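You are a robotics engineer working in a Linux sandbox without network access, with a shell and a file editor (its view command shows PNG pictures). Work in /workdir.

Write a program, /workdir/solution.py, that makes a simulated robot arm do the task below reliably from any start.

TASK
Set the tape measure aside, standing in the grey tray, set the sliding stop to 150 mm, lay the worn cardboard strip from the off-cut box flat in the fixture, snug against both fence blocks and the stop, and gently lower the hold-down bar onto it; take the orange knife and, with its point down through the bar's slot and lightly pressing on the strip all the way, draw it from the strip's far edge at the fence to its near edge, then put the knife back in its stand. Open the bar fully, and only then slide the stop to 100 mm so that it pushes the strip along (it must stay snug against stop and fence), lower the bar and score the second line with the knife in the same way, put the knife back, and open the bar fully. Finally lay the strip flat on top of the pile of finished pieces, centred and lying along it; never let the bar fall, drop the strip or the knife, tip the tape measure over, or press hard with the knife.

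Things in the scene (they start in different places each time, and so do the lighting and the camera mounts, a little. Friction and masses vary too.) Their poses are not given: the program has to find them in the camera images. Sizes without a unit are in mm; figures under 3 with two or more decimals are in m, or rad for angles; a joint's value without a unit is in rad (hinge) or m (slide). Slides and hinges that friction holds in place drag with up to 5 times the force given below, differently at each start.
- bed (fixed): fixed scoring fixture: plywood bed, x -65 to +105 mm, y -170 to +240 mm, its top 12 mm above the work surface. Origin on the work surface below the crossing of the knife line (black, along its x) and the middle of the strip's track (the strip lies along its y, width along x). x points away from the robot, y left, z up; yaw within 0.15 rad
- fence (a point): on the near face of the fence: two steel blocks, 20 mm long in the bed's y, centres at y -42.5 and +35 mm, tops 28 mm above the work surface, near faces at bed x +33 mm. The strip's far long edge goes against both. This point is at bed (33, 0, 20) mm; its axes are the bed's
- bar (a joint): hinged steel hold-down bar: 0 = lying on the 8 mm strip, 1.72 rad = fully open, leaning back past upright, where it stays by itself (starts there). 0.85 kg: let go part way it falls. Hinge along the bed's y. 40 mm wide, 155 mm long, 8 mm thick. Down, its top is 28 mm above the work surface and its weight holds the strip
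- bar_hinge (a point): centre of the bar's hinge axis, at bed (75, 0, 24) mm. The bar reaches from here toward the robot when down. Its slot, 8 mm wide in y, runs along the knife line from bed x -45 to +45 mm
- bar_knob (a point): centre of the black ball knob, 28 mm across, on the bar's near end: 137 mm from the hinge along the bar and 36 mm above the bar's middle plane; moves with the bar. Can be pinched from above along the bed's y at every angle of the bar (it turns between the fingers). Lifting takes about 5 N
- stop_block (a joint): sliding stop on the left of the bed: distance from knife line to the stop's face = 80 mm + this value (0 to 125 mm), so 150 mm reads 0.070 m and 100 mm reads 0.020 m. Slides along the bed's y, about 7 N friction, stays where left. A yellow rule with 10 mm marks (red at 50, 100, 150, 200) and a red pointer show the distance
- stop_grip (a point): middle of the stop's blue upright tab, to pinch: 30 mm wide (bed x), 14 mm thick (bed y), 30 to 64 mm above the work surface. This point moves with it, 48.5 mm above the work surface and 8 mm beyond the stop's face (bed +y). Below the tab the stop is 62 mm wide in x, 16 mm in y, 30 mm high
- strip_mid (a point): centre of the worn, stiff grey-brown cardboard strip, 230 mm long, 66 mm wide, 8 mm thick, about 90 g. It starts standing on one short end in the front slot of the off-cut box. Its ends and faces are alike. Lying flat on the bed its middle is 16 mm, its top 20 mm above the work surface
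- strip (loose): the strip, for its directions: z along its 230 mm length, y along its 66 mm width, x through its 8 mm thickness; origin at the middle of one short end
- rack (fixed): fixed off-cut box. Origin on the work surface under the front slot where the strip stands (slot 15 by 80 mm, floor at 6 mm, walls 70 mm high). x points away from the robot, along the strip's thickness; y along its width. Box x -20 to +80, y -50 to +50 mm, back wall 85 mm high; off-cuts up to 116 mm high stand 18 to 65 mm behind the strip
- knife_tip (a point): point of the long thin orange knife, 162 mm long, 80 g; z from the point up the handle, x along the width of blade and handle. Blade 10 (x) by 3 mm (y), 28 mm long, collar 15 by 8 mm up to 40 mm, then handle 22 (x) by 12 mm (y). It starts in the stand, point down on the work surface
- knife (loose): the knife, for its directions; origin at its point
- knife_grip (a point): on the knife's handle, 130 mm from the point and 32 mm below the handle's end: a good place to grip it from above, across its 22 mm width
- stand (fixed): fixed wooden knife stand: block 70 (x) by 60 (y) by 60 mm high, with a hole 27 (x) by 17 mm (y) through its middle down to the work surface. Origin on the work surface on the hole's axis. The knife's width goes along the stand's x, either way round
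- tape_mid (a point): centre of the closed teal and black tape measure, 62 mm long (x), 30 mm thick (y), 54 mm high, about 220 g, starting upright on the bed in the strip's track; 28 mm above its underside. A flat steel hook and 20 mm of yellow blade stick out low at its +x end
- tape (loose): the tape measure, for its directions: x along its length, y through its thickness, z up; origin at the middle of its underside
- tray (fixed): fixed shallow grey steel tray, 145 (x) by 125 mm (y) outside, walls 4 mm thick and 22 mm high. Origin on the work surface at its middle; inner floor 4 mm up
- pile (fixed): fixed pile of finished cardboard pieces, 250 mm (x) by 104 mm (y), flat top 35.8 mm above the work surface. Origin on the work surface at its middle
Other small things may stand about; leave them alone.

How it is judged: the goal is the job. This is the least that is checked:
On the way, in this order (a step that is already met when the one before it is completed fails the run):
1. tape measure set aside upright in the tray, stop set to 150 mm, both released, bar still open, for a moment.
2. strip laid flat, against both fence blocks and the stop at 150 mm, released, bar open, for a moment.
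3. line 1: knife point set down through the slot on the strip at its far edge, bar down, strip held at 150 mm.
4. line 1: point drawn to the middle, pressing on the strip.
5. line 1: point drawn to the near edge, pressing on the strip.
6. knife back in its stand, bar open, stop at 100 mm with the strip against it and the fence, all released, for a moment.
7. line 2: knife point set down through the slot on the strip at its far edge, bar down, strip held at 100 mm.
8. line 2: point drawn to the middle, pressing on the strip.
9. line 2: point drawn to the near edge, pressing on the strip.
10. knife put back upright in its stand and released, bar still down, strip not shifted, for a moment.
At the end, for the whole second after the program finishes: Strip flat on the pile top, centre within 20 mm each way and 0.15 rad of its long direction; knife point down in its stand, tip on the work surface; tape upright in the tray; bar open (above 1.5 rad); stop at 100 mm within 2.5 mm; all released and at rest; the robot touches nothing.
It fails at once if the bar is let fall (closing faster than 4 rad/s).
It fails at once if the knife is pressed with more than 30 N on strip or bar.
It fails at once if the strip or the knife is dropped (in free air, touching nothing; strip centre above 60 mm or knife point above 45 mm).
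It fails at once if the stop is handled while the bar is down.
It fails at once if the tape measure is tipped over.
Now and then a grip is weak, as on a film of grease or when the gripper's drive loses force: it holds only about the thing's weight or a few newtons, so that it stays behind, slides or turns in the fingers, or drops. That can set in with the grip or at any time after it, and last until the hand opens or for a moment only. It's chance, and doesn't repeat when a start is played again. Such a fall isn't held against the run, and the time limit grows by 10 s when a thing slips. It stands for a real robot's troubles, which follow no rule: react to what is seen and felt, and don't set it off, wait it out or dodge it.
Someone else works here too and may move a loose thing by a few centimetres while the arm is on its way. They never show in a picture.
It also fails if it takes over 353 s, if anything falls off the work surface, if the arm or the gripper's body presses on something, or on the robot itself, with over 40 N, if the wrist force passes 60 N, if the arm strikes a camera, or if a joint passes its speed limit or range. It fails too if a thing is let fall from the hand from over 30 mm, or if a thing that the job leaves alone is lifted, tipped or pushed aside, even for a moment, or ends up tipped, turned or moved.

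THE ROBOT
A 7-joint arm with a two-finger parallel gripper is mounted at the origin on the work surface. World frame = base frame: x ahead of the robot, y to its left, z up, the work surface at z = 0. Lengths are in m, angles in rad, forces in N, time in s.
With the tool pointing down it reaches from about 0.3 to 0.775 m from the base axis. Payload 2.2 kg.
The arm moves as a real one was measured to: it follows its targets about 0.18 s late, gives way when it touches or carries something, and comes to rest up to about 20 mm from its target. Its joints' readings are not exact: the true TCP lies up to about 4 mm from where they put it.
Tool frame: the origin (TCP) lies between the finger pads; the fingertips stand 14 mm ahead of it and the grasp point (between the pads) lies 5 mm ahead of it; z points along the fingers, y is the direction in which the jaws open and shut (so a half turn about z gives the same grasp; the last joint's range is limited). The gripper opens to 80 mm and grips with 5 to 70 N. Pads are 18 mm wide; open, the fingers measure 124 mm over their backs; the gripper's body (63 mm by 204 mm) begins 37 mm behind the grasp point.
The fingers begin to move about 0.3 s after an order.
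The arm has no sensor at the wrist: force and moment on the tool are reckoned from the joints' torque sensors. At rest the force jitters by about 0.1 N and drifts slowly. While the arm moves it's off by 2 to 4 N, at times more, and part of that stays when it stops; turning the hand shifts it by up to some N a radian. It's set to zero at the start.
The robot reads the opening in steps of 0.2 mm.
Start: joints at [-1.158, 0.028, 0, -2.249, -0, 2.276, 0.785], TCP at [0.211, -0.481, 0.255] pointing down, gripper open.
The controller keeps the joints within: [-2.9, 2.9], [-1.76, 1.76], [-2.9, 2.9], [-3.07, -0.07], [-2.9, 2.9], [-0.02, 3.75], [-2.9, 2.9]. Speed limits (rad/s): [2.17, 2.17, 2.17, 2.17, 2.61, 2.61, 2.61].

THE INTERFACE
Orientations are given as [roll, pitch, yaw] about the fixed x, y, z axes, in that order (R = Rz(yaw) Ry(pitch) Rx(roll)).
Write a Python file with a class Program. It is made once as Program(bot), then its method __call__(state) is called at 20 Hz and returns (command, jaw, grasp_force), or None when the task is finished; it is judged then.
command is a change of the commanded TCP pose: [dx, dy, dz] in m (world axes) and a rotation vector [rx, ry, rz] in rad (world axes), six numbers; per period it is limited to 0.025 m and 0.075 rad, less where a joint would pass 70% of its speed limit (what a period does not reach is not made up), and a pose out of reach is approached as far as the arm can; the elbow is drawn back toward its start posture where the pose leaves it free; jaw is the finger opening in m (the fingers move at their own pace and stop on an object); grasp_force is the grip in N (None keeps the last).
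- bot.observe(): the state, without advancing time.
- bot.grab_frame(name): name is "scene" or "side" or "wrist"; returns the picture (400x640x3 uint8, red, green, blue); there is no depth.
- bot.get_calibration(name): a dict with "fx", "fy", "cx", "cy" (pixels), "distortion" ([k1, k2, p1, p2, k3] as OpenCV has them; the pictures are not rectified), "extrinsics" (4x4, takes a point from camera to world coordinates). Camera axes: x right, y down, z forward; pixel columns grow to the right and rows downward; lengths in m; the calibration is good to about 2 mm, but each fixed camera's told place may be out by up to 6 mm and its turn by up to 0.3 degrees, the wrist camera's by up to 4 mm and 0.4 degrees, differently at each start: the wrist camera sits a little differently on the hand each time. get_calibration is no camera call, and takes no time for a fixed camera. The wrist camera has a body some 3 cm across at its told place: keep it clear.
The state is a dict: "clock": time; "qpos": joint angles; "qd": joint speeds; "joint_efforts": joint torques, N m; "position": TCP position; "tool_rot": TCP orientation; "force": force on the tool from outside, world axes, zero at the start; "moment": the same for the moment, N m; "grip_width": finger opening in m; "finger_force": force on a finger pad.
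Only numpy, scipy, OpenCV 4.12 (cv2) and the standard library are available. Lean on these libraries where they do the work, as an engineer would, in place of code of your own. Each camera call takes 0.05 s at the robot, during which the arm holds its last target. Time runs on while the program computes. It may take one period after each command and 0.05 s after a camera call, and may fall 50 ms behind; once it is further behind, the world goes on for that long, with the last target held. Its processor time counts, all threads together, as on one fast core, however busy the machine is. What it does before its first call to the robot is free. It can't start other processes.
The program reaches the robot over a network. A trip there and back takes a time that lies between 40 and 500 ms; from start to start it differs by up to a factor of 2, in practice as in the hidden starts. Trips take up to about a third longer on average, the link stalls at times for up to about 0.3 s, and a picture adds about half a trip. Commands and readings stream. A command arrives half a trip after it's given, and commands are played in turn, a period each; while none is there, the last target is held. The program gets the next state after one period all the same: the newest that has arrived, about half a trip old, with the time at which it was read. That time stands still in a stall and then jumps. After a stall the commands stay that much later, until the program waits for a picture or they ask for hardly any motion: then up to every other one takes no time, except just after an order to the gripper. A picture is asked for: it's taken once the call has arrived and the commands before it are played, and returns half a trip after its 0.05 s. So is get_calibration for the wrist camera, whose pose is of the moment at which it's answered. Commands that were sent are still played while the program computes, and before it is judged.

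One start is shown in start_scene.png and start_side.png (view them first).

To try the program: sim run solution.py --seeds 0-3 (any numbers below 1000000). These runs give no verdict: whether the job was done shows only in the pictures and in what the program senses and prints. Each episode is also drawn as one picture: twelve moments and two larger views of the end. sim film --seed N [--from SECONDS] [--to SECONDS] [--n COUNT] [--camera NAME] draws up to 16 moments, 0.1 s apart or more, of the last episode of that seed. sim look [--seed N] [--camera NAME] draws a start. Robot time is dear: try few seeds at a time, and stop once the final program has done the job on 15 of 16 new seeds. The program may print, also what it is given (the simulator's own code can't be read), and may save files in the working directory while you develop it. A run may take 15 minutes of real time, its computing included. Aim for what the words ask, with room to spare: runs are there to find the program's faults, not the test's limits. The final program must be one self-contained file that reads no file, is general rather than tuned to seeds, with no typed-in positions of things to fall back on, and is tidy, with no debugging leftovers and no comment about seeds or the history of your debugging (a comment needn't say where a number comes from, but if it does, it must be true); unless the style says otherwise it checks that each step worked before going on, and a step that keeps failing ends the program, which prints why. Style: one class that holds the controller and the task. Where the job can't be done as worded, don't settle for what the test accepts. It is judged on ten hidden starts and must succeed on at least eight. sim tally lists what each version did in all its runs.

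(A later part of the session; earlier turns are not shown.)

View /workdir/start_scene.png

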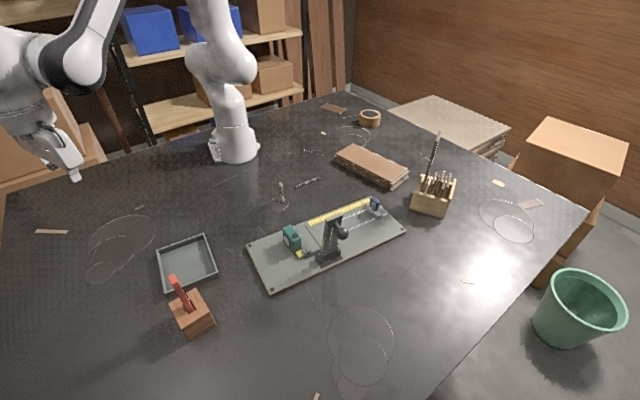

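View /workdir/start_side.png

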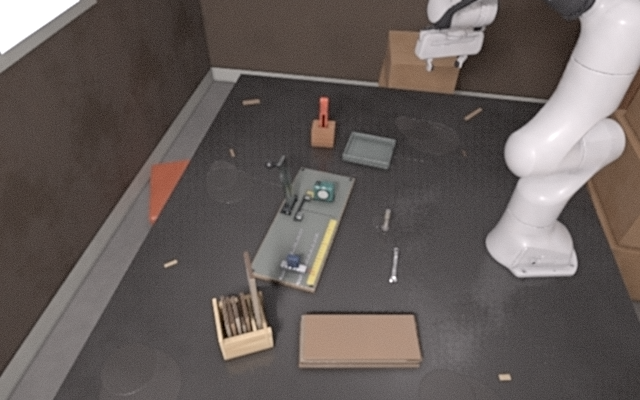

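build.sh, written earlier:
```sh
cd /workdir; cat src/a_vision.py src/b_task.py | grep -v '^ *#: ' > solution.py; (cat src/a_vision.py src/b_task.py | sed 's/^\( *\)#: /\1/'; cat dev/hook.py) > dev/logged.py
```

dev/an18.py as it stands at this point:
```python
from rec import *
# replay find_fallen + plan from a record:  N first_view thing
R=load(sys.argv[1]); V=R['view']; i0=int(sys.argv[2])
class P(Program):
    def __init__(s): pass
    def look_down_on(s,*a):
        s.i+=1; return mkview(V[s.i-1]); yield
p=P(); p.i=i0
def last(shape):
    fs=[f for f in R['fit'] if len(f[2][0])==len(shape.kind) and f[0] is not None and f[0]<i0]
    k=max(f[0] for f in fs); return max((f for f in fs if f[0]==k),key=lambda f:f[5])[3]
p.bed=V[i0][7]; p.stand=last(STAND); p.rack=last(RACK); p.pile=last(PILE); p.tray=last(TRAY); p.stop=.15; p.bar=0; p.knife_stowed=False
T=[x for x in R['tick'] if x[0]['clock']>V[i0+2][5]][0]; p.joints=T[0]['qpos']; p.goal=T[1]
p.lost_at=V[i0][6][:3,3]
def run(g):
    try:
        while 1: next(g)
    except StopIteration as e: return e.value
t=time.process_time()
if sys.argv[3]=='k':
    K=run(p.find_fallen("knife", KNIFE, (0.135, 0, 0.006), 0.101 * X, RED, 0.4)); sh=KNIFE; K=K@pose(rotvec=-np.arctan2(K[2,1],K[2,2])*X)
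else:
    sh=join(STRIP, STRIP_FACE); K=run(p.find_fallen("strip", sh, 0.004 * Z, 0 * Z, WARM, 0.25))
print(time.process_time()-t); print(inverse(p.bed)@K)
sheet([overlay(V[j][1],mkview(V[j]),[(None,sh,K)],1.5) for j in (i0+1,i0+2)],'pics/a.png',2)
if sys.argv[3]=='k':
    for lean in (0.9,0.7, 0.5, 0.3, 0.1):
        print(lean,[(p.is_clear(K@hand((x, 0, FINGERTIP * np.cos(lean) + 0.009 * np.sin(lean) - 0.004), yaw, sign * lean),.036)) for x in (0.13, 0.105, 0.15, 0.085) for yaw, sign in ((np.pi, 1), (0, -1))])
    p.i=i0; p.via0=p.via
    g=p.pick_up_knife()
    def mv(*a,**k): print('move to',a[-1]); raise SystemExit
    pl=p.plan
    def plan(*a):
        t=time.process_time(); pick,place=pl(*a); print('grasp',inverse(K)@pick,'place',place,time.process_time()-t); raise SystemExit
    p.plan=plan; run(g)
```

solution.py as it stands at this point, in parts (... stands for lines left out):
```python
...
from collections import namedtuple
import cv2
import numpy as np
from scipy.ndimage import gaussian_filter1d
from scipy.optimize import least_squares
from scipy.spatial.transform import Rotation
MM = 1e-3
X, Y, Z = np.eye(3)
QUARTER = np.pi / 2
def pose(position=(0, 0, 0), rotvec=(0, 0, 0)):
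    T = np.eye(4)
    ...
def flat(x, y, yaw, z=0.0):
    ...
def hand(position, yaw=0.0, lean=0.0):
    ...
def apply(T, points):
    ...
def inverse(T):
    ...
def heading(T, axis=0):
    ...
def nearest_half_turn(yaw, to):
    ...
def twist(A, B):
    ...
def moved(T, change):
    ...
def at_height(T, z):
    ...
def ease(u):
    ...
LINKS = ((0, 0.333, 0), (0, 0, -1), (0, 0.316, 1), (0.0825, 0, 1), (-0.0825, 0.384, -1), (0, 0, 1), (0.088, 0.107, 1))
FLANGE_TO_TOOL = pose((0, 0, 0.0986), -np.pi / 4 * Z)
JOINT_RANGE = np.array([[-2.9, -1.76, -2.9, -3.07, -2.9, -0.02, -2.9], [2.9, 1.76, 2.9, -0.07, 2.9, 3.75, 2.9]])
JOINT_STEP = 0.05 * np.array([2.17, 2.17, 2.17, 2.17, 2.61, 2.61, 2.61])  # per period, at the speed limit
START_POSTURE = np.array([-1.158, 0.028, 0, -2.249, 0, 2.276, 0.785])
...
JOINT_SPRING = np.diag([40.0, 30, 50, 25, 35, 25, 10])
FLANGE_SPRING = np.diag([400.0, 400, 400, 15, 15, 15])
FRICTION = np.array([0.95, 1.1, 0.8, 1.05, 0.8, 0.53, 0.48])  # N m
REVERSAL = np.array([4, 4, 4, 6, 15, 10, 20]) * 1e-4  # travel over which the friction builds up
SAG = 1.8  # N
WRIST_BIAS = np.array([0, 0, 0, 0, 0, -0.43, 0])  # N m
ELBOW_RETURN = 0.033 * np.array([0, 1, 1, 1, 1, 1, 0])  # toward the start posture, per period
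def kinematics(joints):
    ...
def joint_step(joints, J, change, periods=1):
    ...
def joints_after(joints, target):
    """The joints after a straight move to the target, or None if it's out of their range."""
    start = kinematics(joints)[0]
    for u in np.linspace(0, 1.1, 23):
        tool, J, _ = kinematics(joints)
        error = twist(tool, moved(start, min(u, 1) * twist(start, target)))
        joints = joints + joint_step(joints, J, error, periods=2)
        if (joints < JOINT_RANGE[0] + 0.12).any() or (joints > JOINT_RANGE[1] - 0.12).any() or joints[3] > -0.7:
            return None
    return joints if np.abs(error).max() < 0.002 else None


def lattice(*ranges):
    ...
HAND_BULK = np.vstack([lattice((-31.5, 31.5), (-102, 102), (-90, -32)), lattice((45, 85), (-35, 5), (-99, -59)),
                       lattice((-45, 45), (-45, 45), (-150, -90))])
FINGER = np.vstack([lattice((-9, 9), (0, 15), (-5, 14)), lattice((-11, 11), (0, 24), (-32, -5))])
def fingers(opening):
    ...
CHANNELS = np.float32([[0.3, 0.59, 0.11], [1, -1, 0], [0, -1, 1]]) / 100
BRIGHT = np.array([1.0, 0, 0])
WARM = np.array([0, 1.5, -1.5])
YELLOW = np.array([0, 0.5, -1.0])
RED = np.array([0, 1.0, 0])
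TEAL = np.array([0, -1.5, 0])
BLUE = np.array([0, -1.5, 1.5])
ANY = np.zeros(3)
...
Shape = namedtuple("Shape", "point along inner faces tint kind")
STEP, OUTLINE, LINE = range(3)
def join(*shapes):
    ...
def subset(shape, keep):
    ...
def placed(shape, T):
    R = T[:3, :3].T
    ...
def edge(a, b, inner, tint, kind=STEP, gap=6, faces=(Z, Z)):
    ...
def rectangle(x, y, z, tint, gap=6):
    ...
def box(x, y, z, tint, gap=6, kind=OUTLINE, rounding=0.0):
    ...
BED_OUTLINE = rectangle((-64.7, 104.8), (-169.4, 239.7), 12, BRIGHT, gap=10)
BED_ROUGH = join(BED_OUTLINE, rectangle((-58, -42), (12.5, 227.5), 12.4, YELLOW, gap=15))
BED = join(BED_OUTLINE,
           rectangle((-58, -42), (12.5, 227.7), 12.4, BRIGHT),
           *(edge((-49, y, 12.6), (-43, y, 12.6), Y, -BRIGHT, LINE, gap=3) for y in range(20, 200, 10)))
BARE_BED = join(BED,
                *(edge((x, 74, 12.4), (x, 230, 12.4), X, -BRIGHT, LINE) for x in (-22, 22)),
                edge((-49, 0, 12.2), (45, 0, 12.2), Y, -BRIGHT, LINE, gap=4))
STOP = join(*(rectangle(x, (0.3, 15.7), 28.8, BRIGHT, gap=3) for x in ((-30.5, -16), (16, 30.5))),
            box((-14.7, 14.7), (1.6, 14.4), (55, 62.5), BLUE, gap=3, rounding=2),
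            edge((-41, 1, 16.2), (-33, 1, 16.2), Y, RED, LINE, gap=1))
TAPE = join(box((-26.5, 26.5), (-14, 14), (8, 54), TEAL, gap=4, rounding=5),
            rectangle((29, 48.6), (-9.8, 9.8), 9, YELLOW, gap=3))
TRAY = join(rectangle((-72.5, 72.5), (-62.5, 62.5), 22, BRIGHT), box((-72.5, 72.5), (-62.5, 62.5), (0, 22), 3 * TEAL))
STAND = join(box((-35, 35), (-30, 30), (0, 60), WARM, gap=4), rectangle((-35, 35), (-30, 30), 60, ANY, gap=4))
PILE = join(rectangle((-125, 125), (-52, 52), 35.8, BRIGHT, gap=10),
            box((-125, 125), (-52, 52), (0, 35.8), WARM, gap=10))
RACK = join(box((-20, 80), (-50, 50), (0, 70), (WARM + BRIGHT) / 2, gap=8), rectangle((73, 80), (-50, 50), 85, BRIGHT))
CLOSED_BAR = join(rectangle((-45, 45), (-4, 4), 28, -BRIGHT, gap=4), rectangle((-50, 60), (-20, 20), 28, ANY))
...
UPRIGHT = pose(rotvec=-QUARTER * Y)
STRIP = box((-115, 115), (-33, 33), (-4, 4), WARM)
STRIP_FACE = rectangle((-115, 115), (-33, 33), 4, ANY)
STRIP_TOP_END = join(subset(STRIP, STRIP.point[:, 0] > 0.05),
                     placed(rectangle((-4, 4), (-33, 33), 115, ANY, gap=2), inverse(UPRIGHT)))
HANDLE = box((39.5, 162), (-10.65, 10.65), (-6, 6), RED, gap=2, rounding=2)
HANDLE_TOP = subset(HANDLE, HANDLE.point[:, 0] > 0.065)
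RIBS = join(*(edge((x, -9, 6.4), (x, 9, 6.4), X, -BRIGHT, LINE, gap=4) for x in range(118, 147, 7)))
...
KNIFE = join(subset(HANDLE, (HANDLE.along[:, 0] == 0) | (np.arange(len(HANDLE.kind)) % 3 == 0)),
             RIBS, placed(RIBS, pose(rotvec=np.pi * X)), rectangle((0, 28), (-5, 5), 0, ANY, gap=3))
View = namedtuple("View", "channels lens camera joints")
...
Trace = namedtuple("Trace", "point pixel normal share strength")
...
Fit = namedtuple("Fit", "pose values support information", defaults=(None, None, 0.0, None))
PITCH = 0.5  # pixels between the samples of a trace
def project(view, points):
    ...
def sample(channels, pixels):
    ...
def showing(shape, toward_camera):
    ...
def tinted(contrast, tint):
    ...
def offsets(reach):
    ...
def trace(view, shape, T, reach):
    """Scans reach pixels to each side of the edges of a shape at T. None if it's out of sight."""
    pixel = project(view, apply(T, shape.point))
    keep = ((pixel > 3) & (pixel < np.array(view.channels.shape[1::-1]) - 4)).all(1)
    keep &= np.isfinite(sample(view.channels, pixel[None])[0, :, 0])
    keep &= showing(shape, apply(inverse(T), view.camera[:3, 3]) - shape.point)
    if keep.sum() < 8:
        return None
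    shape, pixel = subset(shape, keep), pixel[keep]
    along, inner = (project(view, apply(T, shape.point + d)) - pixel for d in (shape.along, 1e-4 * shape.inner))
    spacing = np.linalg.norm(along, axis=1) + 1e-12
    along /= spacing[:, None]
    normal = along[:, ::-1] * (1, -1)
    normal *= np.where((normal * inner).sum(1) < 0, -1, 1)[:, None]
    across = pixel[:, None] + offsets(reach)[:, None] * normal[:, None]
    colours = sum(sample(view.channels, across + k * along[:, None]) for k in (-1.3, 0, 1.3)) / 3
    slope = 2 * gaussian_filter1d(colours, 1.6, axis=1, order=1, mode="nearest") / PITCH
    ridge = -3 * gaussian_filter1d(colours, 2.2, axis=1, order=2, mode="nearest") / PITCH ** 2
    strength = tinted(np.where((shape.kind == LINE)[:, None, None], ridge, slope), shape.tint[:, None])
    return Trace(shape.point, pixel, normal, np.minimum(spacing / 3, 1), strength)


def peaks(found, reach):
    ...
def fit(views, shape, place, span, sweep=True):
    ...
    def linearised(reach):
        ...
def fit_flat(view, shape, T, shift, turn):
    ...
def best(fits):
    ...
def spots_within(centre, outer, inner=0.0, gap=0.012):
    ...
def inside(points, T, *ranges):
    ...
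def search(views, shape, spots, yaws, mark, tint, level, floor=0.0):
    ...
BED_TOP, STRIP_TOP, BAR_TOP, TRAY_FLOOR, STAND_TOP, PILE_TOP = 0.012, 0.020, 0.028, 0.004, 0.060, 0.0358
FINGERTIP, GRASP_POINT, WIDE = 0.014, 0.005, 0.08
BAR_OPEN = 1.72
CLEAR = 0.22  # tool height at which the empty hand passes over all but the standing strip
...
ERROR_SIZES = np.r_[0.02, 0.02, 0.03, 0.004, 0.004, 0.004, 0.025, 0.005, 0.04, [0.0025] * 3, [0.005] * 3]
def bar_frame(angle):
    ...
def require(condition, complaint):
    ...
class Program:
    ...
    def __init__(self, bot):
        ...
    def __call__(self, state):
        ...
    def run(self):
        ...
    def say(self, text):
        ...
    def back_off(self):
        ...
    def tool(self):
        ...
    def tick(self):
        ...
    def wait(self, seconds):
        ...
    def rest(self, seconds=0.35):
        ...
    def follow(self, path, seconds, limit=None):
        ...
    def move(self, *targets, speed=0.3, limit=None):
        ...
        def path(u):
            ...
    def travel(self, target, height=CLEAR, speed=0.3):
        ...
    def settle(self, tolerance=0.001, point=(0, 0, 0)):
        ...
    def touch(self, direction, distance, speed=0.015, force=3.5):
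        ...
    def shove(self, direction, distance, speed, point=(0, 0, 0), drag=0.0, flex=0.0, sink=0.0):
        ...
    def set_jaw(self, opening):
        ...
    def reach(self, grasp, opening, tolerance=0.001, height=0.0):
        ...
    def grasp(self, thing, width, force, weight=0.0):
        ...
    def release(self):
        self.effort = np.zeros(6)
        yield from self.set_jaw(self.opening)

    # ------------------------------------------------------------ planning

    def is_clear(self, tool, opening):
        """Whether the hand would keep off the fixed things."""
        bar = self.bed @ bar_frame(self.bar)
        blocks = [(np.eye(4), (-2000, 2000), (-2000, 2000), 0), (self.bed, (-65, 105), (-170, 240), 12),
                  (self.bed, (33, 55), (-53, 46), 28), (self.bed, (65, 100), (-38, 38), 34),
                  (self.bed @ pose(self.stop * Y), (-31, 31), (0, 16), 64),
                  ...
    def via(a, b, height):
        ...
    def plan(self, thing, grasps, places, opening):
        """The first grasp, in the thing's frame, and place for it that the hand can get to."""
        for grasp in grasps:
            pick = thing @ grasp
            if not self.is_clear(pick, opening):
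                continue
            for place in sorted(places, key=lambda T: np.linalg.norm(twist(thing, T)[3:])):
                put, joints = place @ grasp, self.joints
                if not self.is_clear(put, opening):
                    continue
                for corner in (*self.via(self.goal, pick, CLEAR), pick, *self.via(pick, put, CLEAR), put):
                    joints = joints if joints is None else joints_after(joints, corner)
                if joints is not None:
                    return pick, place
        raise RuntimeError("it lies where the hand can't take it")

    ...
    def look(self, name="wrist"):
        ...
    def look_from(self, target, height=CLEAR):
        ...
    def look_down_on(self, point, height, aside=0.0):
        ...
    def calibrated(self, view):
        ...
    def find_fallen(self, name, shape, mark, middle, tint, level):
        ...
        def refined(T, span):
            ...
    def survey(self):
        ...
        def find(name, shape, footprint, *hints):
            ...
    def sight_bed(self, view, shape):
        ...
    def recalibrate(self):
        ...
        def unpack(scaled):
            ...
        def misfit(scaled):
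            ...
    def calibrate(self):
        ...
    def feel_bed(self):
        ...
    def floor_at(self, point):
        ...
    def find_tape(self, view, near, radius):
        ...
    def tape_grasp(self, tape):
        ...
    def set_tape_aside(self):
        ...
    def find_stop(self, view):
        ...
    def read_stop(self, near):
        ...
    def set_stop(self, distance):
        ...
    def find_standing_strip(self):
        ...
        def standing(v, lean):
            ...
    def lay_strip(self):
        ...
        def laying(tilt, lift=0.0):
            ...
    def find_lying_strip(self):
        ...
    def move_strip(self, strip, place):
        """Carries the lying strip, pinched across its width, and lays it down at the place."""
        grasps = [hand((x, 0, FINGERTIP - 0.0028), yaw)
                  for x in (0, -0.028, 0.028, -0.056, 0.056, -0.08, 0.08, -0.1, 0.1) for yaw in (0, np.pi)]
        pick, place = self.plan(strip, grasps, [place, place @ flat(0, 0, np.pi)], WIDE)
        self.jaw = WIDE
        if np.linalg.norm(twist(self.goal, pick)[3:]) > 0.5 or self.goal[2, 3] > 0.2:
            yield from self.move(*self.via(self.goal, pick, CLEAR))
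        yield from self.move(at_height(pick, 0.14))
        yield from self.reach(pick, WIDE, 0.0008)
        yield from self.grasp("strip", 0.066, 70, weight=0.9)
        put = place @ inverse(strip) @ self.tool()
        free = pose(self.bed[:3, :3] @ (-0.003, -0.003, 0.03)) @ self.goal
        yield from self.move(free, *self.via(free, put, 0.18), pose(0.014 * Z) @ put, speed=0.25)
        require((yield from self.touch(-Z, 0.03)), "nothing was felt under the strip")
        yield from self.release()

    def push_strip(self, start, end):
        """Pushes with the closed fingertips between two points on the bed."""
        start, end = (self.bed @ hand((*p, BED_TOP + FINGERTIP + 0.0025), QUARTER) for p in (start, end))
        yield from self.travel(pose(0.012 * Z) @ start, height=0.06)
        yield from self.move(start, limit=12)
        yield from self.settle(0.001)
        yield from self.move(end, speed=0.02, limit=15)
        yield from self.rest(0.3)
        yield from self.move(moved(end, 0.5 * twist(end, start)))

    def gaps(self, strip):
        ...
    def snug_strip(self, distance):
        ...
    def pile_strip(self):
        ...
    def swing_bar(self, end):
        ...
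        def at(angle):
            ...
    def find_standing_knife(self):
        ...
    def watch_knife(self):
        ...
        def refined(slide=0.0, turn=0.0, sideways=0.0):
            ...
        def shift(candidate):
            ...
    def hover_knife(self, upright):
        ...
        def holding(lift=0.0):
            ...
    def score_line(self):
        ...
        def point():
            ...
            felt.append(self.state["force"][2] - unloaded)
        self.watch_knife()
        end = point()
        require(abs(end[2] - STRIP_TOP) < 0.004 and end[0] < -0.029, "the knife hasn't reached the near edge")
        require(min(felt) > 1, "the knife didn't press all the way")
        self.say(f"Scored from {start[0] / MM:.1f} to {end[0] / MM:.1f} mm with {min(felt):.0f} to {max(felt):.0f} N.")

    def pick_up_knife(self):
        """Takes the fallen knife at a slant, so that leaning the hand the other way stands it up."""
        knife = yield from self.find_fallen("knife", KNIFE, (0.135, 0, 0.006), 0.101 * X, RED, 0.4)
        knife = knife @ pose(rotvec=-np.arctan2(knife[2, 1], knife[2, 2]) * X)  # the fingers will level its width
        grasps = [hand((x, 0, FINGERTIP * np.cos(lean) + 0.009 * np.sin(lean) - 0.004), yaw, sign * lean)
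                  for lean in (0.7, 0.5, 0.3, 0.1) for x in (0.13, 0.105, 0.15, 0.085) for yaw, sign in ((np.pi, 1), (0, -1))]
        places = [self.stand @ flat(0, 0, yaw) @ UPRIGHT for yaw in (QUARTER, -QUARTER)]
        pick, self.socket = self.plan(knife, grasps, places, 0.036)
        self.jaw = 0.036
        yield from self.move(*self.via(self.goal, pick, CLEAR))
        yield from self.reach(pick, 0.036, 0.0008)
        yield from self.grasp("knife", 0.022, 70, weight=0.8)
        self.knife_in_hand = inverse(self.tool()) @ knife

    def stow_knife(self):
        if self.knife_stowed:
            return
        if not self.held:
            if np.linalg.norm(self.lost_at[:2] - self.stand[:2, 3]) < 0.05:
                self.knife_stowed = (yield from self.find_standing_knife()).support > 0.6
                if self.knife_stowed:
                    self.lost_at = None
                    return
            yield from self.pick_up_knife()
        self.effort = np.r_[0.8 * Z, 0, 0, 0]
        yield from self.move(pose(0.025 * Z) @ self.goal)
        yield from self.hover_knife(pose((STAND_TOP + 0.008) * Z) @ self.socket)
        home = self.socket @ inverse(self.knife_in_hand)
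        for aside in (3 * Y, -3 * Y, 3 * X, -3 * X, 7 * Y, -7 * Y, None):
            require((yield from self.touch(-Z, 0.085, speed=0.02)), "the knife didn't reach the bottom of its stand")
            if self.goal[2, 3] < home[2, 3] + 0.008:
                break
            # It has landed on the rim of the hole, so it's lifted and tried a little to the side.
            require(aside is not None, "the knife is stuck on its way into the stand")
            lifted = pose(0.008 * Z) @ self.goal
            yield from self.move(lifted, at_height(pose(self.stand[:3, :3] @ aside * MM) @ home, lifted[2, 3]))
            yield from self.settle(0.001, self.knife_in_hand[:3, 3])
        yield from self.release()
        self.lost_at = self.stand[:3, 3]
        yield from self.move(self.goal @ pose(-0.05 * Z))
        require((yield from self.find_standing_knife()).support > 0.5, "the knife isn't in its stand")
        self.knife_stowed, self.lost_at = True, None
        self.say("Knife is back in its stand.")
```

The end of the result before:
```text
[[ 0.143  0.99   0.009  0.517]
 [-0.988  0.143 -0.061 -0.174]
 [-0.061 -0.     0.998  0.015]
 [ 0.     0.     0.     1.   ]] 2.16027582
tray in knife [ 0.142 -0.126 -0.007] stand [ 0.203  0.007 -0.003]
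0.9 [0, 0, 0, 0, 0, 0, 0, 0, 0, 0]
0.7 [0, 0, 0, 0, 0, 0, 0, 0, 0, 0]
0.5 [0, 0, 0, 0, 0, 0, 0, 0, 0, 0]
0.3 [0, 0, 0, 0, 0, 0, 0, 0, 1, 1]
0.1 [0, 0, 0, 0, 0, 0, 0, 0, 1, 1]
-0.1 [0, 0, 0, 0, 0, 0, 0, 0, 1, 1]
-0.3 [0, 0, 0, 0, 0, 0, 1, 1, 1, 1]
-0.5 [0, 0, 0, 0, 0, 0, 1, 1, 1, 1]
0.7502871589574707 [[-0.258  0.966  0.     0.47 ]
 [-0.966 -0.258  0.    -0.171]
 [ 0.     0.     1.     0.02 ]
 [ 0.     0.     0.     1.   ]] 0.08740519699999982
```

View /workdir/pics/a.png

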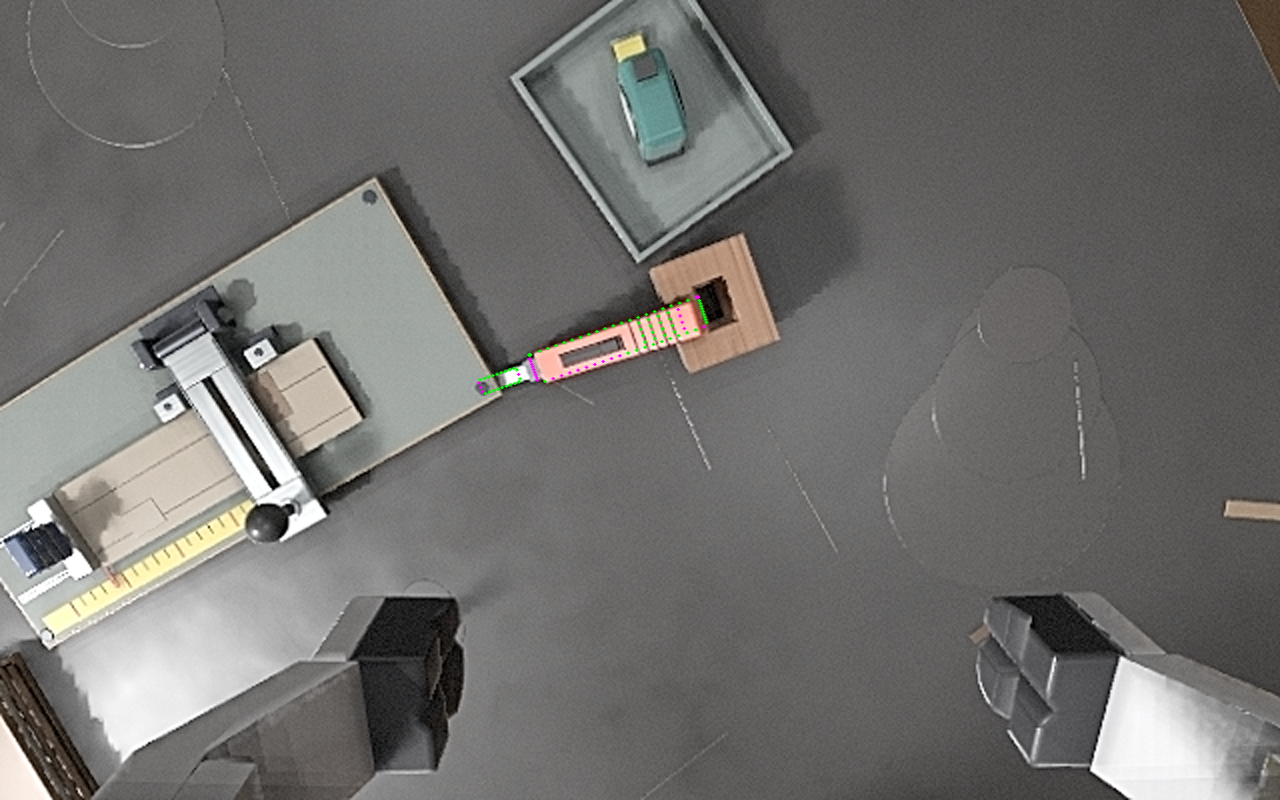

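```bash
cd /workdir && python3 - <<'E'
p='src/b_task.py'; s=open(p).read()
s=s.replace('''"""The first grasp, in the thing's frame, and place for it that the hand can get to."""''','''"""Tool pose and place for the first grasp, in the thing's frame, that the hand can get to, if any."""''')
s=s.replace('''        raise RuntimeError("it lies where the hand can't take it")
''','''        return None
''')
s=s.replace('''        pick, place = self.plan(strip, grasps, [place, place @ flat(0, 0, np.pi)], WIDE)
''','''        way = self.plan(strip, grasps, [place, place @ flat(0, 0, np.pi)], WIDE)
        require(way, "the strip lies where the hand can't take it")
        pick, place = way
''')
old=s[s.index("        put = place @ inverse(strip) @ self.tool()\n"):s.index("    def push_strip(")]
s=s.replace(old,"        yield from self.lay_down(place @ inverse(strip) @ self.tool())\n\n")
s=s.replace('''        yield from self.set_jaw(self.opening)

''','''        yield from self.set_jaw(self.opening)

    def lay_down(self, put):
        """Lifts what is held, a little away from fence and stop, carries it to the tool pose put, and lets go."""
        free = pose(self.bed[:3, :3] @ (-0.003, -0.003, 0.03)) @ self.goal
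        yield from self.move(free, *self.via(free, put, 0.18), pose(0.014 * Z) @ put, speed=0.25)
        require((yield from self.touch(-Z, 0.03)), f"nothing was felt under the {self.held}")
        yield from self.release()

''')
old=s[s.index("    def pick_up_knife(self):"):s.index("    def stow_knife(self):")]
new='''    def pick_up_knife(self):
        """Takes the fallen knife at a slant, so that leaning the hand the other way stands it up.

        Where there is no room for that, it is laid on the pile first.
        """
        def grasps(*leans):
            return [hand((x, 0, FINGERTIP * np.cos(lean) + 0.009 * abs(np.sin(lean)) - 0.004), yaw, sign * lean)
                    for lean in leans for x in (0.13, 0.105, 0.15, 0.085, 0.06) for yaw, sign in ((np.pi, 1), (0, -1))]

        sockets = [self.stand @ flat(0, 0, yaw) @ UPRIGHT for yaw in (QUARTER, -QUARTER)]
        on_pile, opening = self.pile @ flat(0.1, 0, np.pi, PILE_TOP + 0.006), 0.036
        for _ in range(2):
            knife = yield from self.find_fallen("knife", KNIFE, (0.135, 0, 0.006), 0.101 * X, RED, 0.4)
            knife = knife @ pose(rotvec=-np.arctan2(knife[2, 1], knife[2, 2]) * X)  # the fingers will level it
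            direct = self.plan(knife, grasps(0.7, 0.5, 0.3), sockets, opening)
            way = direct or self.plan(knife, grasps(0, -0.3, 0.3, -0.6, 0.6), [on_pile], opening)
            require(way, "the knife lies where the hand can't take it")
            pick, place = way
            self.jaw = opening
            yield from self.move(*self.via(self.goal, pick, CLEAR))
            yield from self.reach(pick, opening, 0.0008)
            yield from self.grasp("knife", 0.022, 70, weight=0.8)
            self.knife_in_hand, self.socket = inverse(self.tool()) @ knife, place if direct else sockets[0]
            if direct:
                return
            yield from self.lay_down(place @ inverse(self.knife_in_hand))
            self.lost_at = self.pile[:3, 3]
        raise RuntimeError("the knife can't be stood up")

'''
s=s.replace(old,new)
open(p,'w').write(s)
E
sh dev/build.sh
python3 - <<'E'
import sys; sys.argv=['x','19','25','s0']; sys.path.insert(0,'dev')
exec(open('dev/an18.py').read().split("t=time.process_time()\nif")[0])
def grasps(*leans):
    return [hand((x, 0, FINGERTIP * np.cos(lean) + 0.009 * abs(np.sin(lean)) - 0.004), yaw, sign * lean) for lean in leans for x in (0.13, 0.105, 0.15, 0.085, 0.06) for yaw, sign in ((np.pi, 1), (0, -1))]
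# for the layouts on record: can the knife be stood up from the pile, and how many random falls have a plan?
rng=np.random.default_rng(0)
for n in (5,7,8,13,14,15,19,20):
    R=load(n); V=R['view']; i0=12
    try: p.bed=V[12][7]; p.stand=last(STAND); p.rack=last(RACK); p.pile=last(PILE); p.tray=last(TRAY)
    except Exception as e: print(n,e); continue
    sockets=[p.stand@flat(0,0,y)@UPRIGHT for y in (QUARTER,-QUARTER)]; on=p.pile@flat(.1,0,np.pi,PILE_TOP+.006)
    def at(pt):
        az=np.arctan2(pt[1],pt[0]); p.goal=flat(0,0,az)@hand((np.clip(np.hypot(*pt[:2])-.03,.33,.66),.06,.27),0,.15); p.joints=joints_after(joints_after(START_POSTURE,hand((.45,0,.3))),p.goal)
    at(p.pile[:3,3]); t=time.process_time(); w=p.plan(on,grasps(.7,.5,.3),sockets,.036)
    out=[]
    for k in range(10):
        u=rng.random(); c=u*p.bed[:3,3]+(1-u)*p.stand[:3,3]; yaw=rng.uniform(-3.14,3.14)
        K=flat(*c[:2],yaw,.006); pts=apply(K,[(x,0,0) for x in np.arange(0,.163,.01)])
        if inside(pts,p.stand,(-46,46),(-41,41)).any() or inside(pts,p.tray,(-84,84),(-74,74)).any() or inside(pts,p.bed,(-95,100),(-64,60)).any(): continue
        if inside(pts,p.bed,(-65,105),(-170,240)).any(): K=at_height(K,.018+.008*inside(pts,p.bed,(-40,40),(-85,150)).any())
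        at(c); out.append('D' if p.plan(K,grasps(.7,.5,.3),sockets,.036) else 'p' if p.plan(K,grasps(0,-.3,.3,-.6,.6),[on],.036) else '-')
    print(n,'pile',p.pile[:2,3],round(heading(p.pile),2),None if w is None else (inverse(on)@w[0])[:3,2:].T.round(2).tolist(),*out)
E
```

```text
5 max() iterable argument is empty
7 max() iterable argument is empty
8 max() iterable argument is empty
13 pile [0.4   0.342] 0.05 [[-0.64, -0.0, -0.76], [0.13, -0.0, 0.01]] D D
14 pile [0.377 0.347] 0.0 [[-0.64, -0.0, -0.76], [0.13, 0.0, 0.01]] D D D D
15 pile [0.386 0.347] -0.04 [[-0.3, 0.0, -0.96], [0.13, 0.0, 0.01]] D p D D D
19 pile [0.383 0.338] -0.15 [[-0.64, -0.0, -0.76], [0.13, 0.0, 0.01]] D D D D D
20 pile [0.388 0.344] -0.19 [[-0.64, -0.0, -0.76], [0.13, 0.0, 0.01]] D D D
```

```bash
cd /workdir && mk(){ (cat dev/logged.py; echo "INJECT=$2; STOP_AT='$3'"; cat dev/inject.py) > dev/$1.py; }
mk injB "[(['stow_knife','hover_knife'],1.3),'end']" set_stop
sim run dev/injB.py --seeds 7,8
```

```text
seed 7: ran (175.77 s, 3.11 s of it while the program computed)
  peaks (forces smoothed over 0.04 s; joint_speed as a share of its limit): {'wrist_N': 12.38, 'joint_speed': 0.61}
  printed:
    LOG /workdir/data/r21.pkl
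     33 s  Tape measure stands in the tray, 2 mm from its middle.
     52 s  Stop at 150.7 mm, moved with 12 N.
    WEAK 66.0 10.5 65.8 ['lay_strip', 'follow']
    firm 67.7 25.0 65.8 ['lay_strip', 'follow']
     89 s  Strip lies -0.2 mm from the fence, 0.6 mm from the stop.
    101 s  Bar is down.
    113 s  in hand [ 0.338 -0.504 -0.131] 0.98
    116 s  in hand [-0.022 -0.038 -0.011] 0.98
    118 s  in hand [-0.031 -0.167 -0.005] 0.98
    124 s  in hand [ 0.084  0.137 -0.042] 1.00
    124 s  Scored from 32.5 to -32.1 mm with 6 to 9 N.
    124 s  [32.484 -0.034 20.045] [-32.148   0.128  19.775]
    INJECT (['stow_knife', 'hover_knife'], 1.3) 126.2
    WEAK 126.6 0.0 23.2 ['stow_knife', 'hover_knife']
    127 s  Trouble in stow_knife: the knife slipped from the fingers.
    firm 127.2 0.0 11.8 ['back_off', 'rest']
    151 s  in hand [ 0.051 -1.138 -0.333] 0.93
    154 s  in hand [ 0.355 -0.035 -0.711] 0.93
    163 s  Knife is back in its stand.
    174 s  Bar is open.
seed 8: ran (308.12 s, 4.36 s of it while the program computed)
  peaks (forces smoothed over 0.04 s; joint_speed as a share of its limit): {'wrist_N': 13.08, 'joint_speed': 0.61}
  printed:
    LOG /workdir/data/r22.pkl
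     32 s  Tape measure stands in the tray, 1 mm from its middle.
     52 s  Stop at 150.1 mm, moved with 13 N.
     89 s  Strip lies -0.3 mm from the fence, 1.0 mm from the stop.
    101 s  Bar is down.
    113 s  in hand [ 0.313 -0.091 -0.691] 0.98
    116 s  in hand [-0.08  -0.08  -0.017] 0.98
    119 s  in hand [ 0.115 -0.448 -0.039] 0.98
    126 s  in hand [-0.091  0.277 -0.008] 0.98
    126 s  Scored from 32.7 to -32.4 mm with 6 to 9 N.
    126 s  [32.739 -0.164 19.854] [-32.399  -0.118  19.824]
    INJECT (['stow_knife', 'hover_knife'], 1.3) 127.4
    WEAK 127.8 30.1 21.8 ['stow_knife', 'hover_knife']
    128 s  Trouble in stow_knife: the knife slipped from the fingers.
    firm 128.3 0.0 15.2 ['back_off', 'rest']
    WEAK 176.1 52.5 21.1 ['stow_knife', 'hover_knife']
    firm 176.3 70.0 21.1 ['stow_knife', 'hover_knife']
    178 s  in hand [21.593 -0.125  9.939] 0.76
    182 s  in hand [ 8.222  0.798 16.791] 0.93
    186 s  in hand [-0.836  0.474  1.205] 0.79
    211 s  Trouble in stow_knife: the knife is stuck on its way into the stand.
    214 s  in hand [ 0.815  0.466 -0.721] 0.89
    216 s  in hand [-0.115  0.19  -0.122] 0.87
    241 s  Trouble in stow_knife: the knife is stuck on its way into the stand.
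    245 s  in hand [ 0.478  0.43  -0.195] 0.89
    248 s  in hand [-0.028 -0.143  0.014] 0.89
    275 s  Trouble in stow_knife: the knife is stuck on its way into the stand.
    278 s  in hand [0.128 0.162 0.015] 0.87
    281 s  in hand [-0.198 -0.119 -0.044] 0.89
    307 s  Trouble in stow_knife: the knife is stuck on its way into the stand.
    307 s  Giving up: stow_knife keeps failing.
    survey@0 calibrate@0 set_tape_aside@16 feel_bed@32 set_stop@36 lay_strip@52 snug_strip@73 swing_bar@89 score_line@101 stow_knife@125 back_off@128 stow_knife@129 back_off@211 stow_knife@212 back_off@241 stow_knife@243 back_off@275 stow_knife@276 end@306
    errors [  4.67    1.994   4.918  -2.225   3.189  -1.267  26.322  -0.983 -52.37    1.952  -1.85    1.324   1.657  -0.639  -1.686]
seed 7 drawn, picture: /workdir/pics/film_41_7.png
seed 8 drawn, picture: /workdir/pics/film_41_8.png
2 run
```

```bash
cd /workdir && python3 dev/rec.py 22 l | tail -17; python3 dev/rec.py 22 22,25,26,27,28,29,30,31 1; python3 dev/rec.py 22 m 168 190
```

View /workdir/pics/a.png

View /workdir/pics/b.png

```text
19 118.9 watch_knife<score_line
20 125.6 watch_knife<score_line
21 133.6 look_down_on<find_fallen
22 136.1 look_down_on<find_fallen
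23 138.0 look_down_on<find_fallen
24 158.3 look_down_on<find_fallen
25 160.9 look_down_on<find_fallen
26 162.8 look_down_on<find_fallen
27 178.1 watch_knife<hover_knife
28 182.0 watch_knife<hover_knife
29 185.8 watch_knife<hover_knife
30 214.3 watch_knife<hover_knife
31 216.3 watch_knife<hover_knife
32 244.8 watch_knife<hover_knife
33 248.4 watch_knife<hover_knife
34 278.0 watch_knife<hover_knife
35 280.9 watch_knife<hover_knife
```

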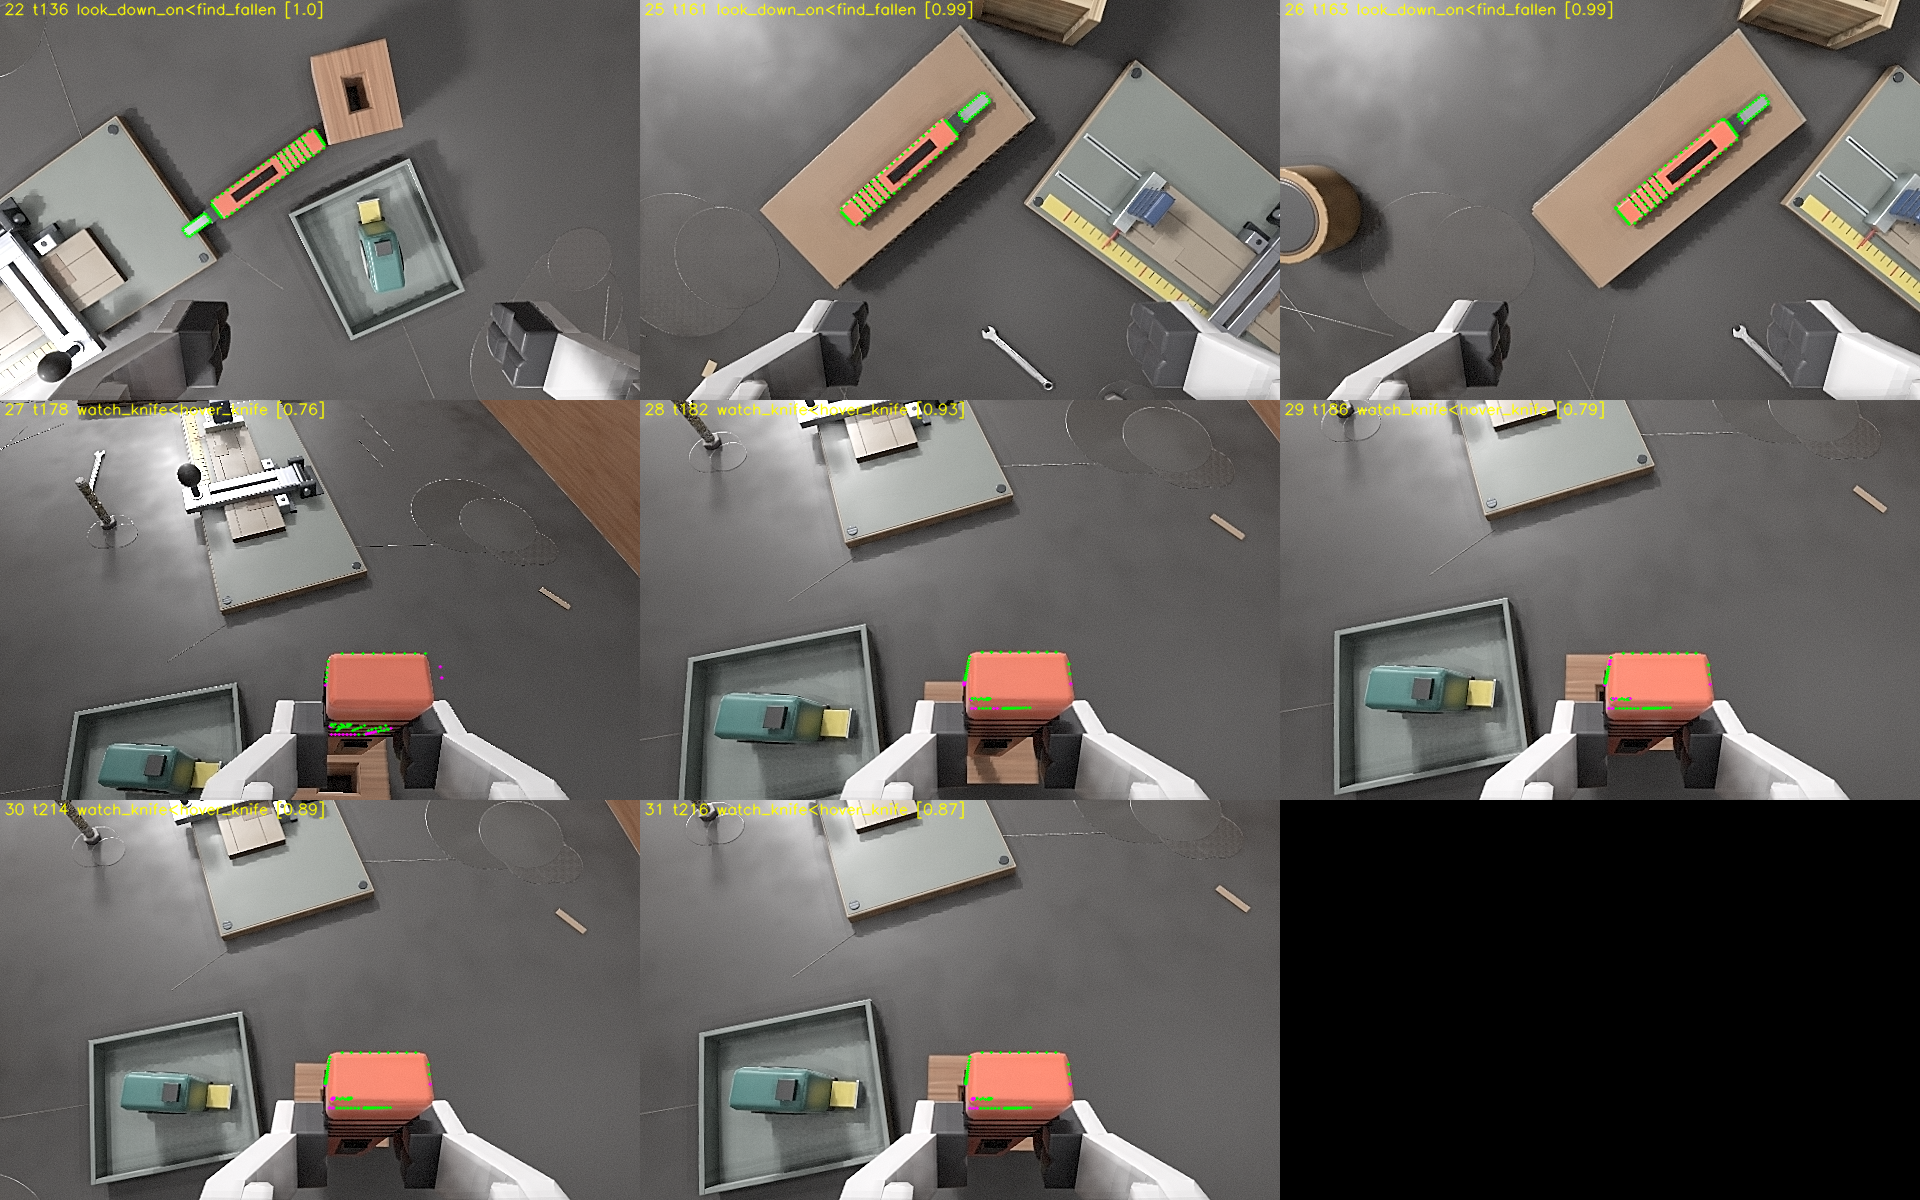

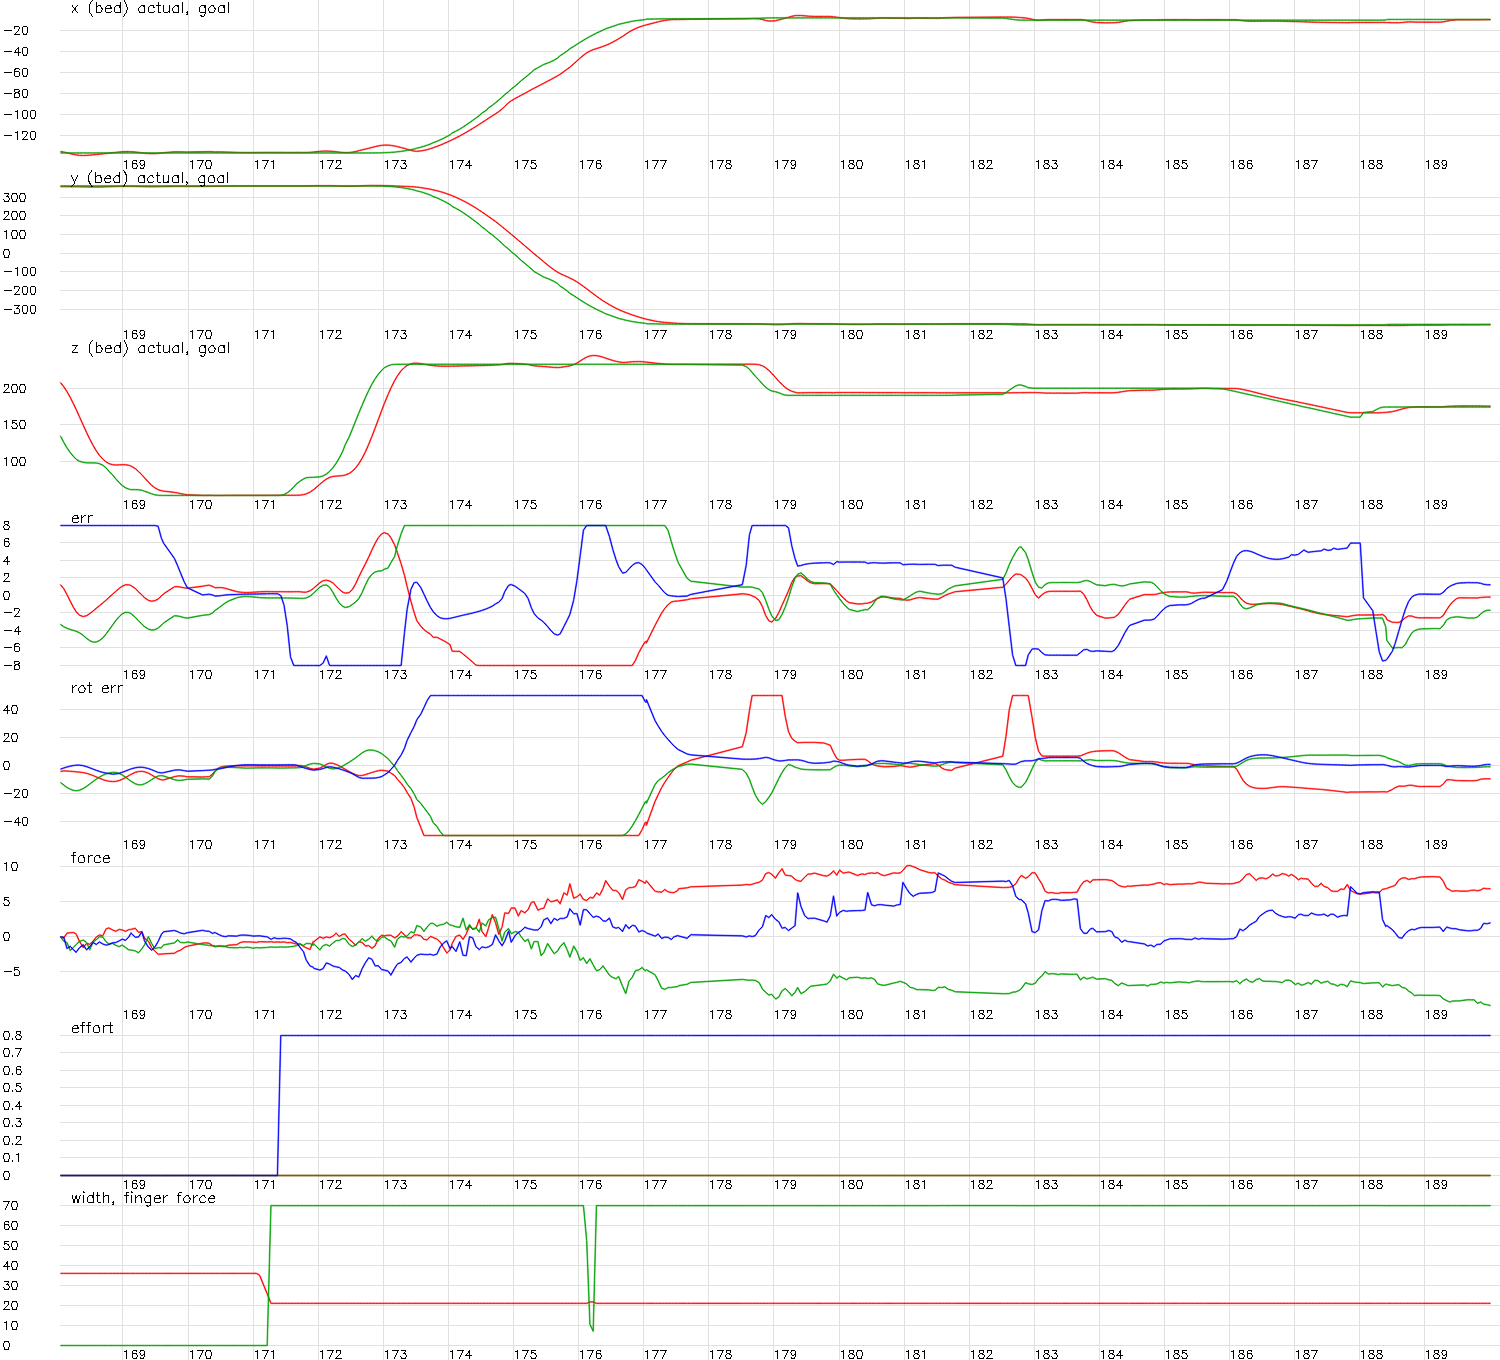

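```bash
cd /workdir && python3 - <<'E'
import sys; sys.argv=['x','19','25','s0']; sys.path.insert(0,'dev')
exec(open('dev/an18.py').read().split("t=time.process_time()\nif")[0])
def grasps(leans):
    return [hand((x, 0, FINGERTIP * np.cos(lean) + 0.009 * abs(np.sin(lean)) - 0.004), np.pi, lean) for lean in leans for x in (0.13,)]
import glob
class Bot:
    def __init__(s,d): s.d=d
    def observe(s): return s.d['st']
    def grab_frame(s,n): return s.d[n][0]
    def get_calibration(s,n): return s.d[n][1]
for fn in sorted(glob.glob('data/p0_*')):
    p=Program(Bot(pickle.load(open(fn,'rb')))); list(p.survey()); p.stop=.15; p.bar=0; p.knife_stowed=False
    out=[]
    for syaw in (-.4,0,.4):
        p.stand=flat(*p.stand[:2,3],syaw)
        sockets=[p.stand@flat(0,0,y)@UPRIGHT for y in (QUARTER,-QUARTER)]; on=p.pile@flat(.1,0,np.pi,PILE_TOP+.006); pt=p.pile[:3,3]
        az=np.arctan2(pt[1],pt[0]); p.goal=flat(0,0,az)@hand((np.clip(np.hypot(*pt[:2])-.03,.33,.66),.06,.27),0,.15); p.joints=joints_after(joints_after(START_POSTURE,hand((.45,0,.3))),p.goal)
        out.append(' '.join(''.join('-' if p.plan(on,grasps([l]),[s],.036) is None else 'y' for s in sockets) for l in (.7,.5,.3)))
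    print(fn[-7:-4],p.stand[:2,3],round(heading(p.pile),2),' | '.join(out))
E
```

```text
000 [ 0.565 -0.367] -0.16 -- -- yy | -- -- -y | -- -- -y
001 [ 0.568 -0.355] 0.07 -- -- yy | -- -- -y | -- -- -y
002 [ 0.42  -0.344] 0.05 -- -- yy | -- -- yy | -- -- yy
003 [ 0.559 -0.374] 0.06 -- -- yy | -- -- -y | -- -- -y
004 [ 0.433 -0.325] 0.18 -- -- yy | -- -- yy | -- -- yy
005 [ 0.561 -0.354] 0.0 -- -- yy | -- -- -y | -- -- -y
006 [ 0.544 -0.356] -0.04 -- -- yy | -- -- -y | -- -- -y
007 [ 0.433 -0.333] -0.19 -- -- yy | -- -- yy | -- -- yy
008 [ 0.548 -0.387] -0.15 -- -- yy | -- -- -y | -- -- -y
009 [ 0.441 -0.334] -0.16 -- -- yy | -- -- yy | -- -- -y
010 [ 0.418 -0.312] 0.15 -- -- yy | -- -- yy | -- -- yy
011 [ 0.418 -0.323] -0.17 -- -- yy | -- -- yy | -- -- yy
012 [ 0.437 -0.324] 0.12 -- -- yy | -- -- yy | -- -- yy
013 [ 0.429 -0.322] 0.09 -- -- yy | -- -- yy | -- -- yy
014 [ 0.415 -0.315] -0.17 -- -- yy | -- -- yy | -- -- yy
```

```bash
cd /workdir && python3 - <<'E'
import sys; sys.argv=['x','19','25','s0']; sys.path.insert(0,'dev')
exec(open('dev/an18.py').read().split("t=time.process_time()\nif")[0])
def grasps(leans):
    return [hand((x, 0, FINGERTIP * np.cos(lean) + 0.009 * abs(np.sin(lean)) - 0.004), np.pi, lean) for lean in leans for x in (0.13,)]
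import glob
class Bot:
    def __init__(s,d): s.d=d
    def observe(s): return s.d['st']
    def grab_frame(s,n): return s.d[n][0]
    def get_calibration(s,n): return s.d[n][1]
for fn in sorted(glob.glob('data/p0_*'))[:10]:
    p=Program(Bot(pickle.load(open(fn,'rb')))); list(p.survey()); p.stop=.15; p.bar=0; p.knife_stowed=False
    out=[]
    for tip in (1.57,2.3,3.14):
      o=[]
      for syaw in (-.4,0,.4):
        p.stand=flat(*p.stand[:2,3],syaw)
        sockets=[p.stand@flat(0,0,y)@UPRIGHT for y in (QUARTER,-QUARTER)]; on=p.pile@flat(0,0,tip+np.pi,PILE_TOP+.006)@pose(-.1*X); pt=p.pile[:3,3]
        az=np.arctan2(pt[1],pt[0]); p.goal=flat(0,0,az)@hand((np.clip(np.hypot(*pt[:2])-.03,.33,.66),.06,.27),0,.15); p.joints=joints_after(joints_after(START_POSTURE,hand((.45,0,.3))),p.goal)
        o.append(''.join('-' if p.plan(on,grasps([l]),sockets,.036) is None else 'y' for l in (.7,.5,.3)))
      out.append(' '.join(o))
    print(fn[-7:-4],' | '.join(out))
E
```

```text
000 yyy yyy yyy | yyy yyy yyy | yyy yyy yyy
001 yyy yyy yyy | yyy yyy yyy | yyy yyy yyy
002 yyy yyy yyy | yyy yyy yyy | -yy -yy -yy
003 yyy yyy yyy | yyy yyy yyy | yyy yyy yyy
004 yyy yyy yyy | yyy yyy yyy | yyy yyy yyy
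005 yyy yyy yyy | yyy yyy yyy | yyy yyy yyy
006 yyy yyy yyy | yyy yyy yyy | -yy -yy -yy
007 yyy yyy yyy | yyy yyy yyy | yyy yyy yyy
008 yyy yyy yyy | yyy yyy yyy | yyy yyy yyy
009 yyy yyy yyy | yyy yyy yyy | yyy yyy yyy
```

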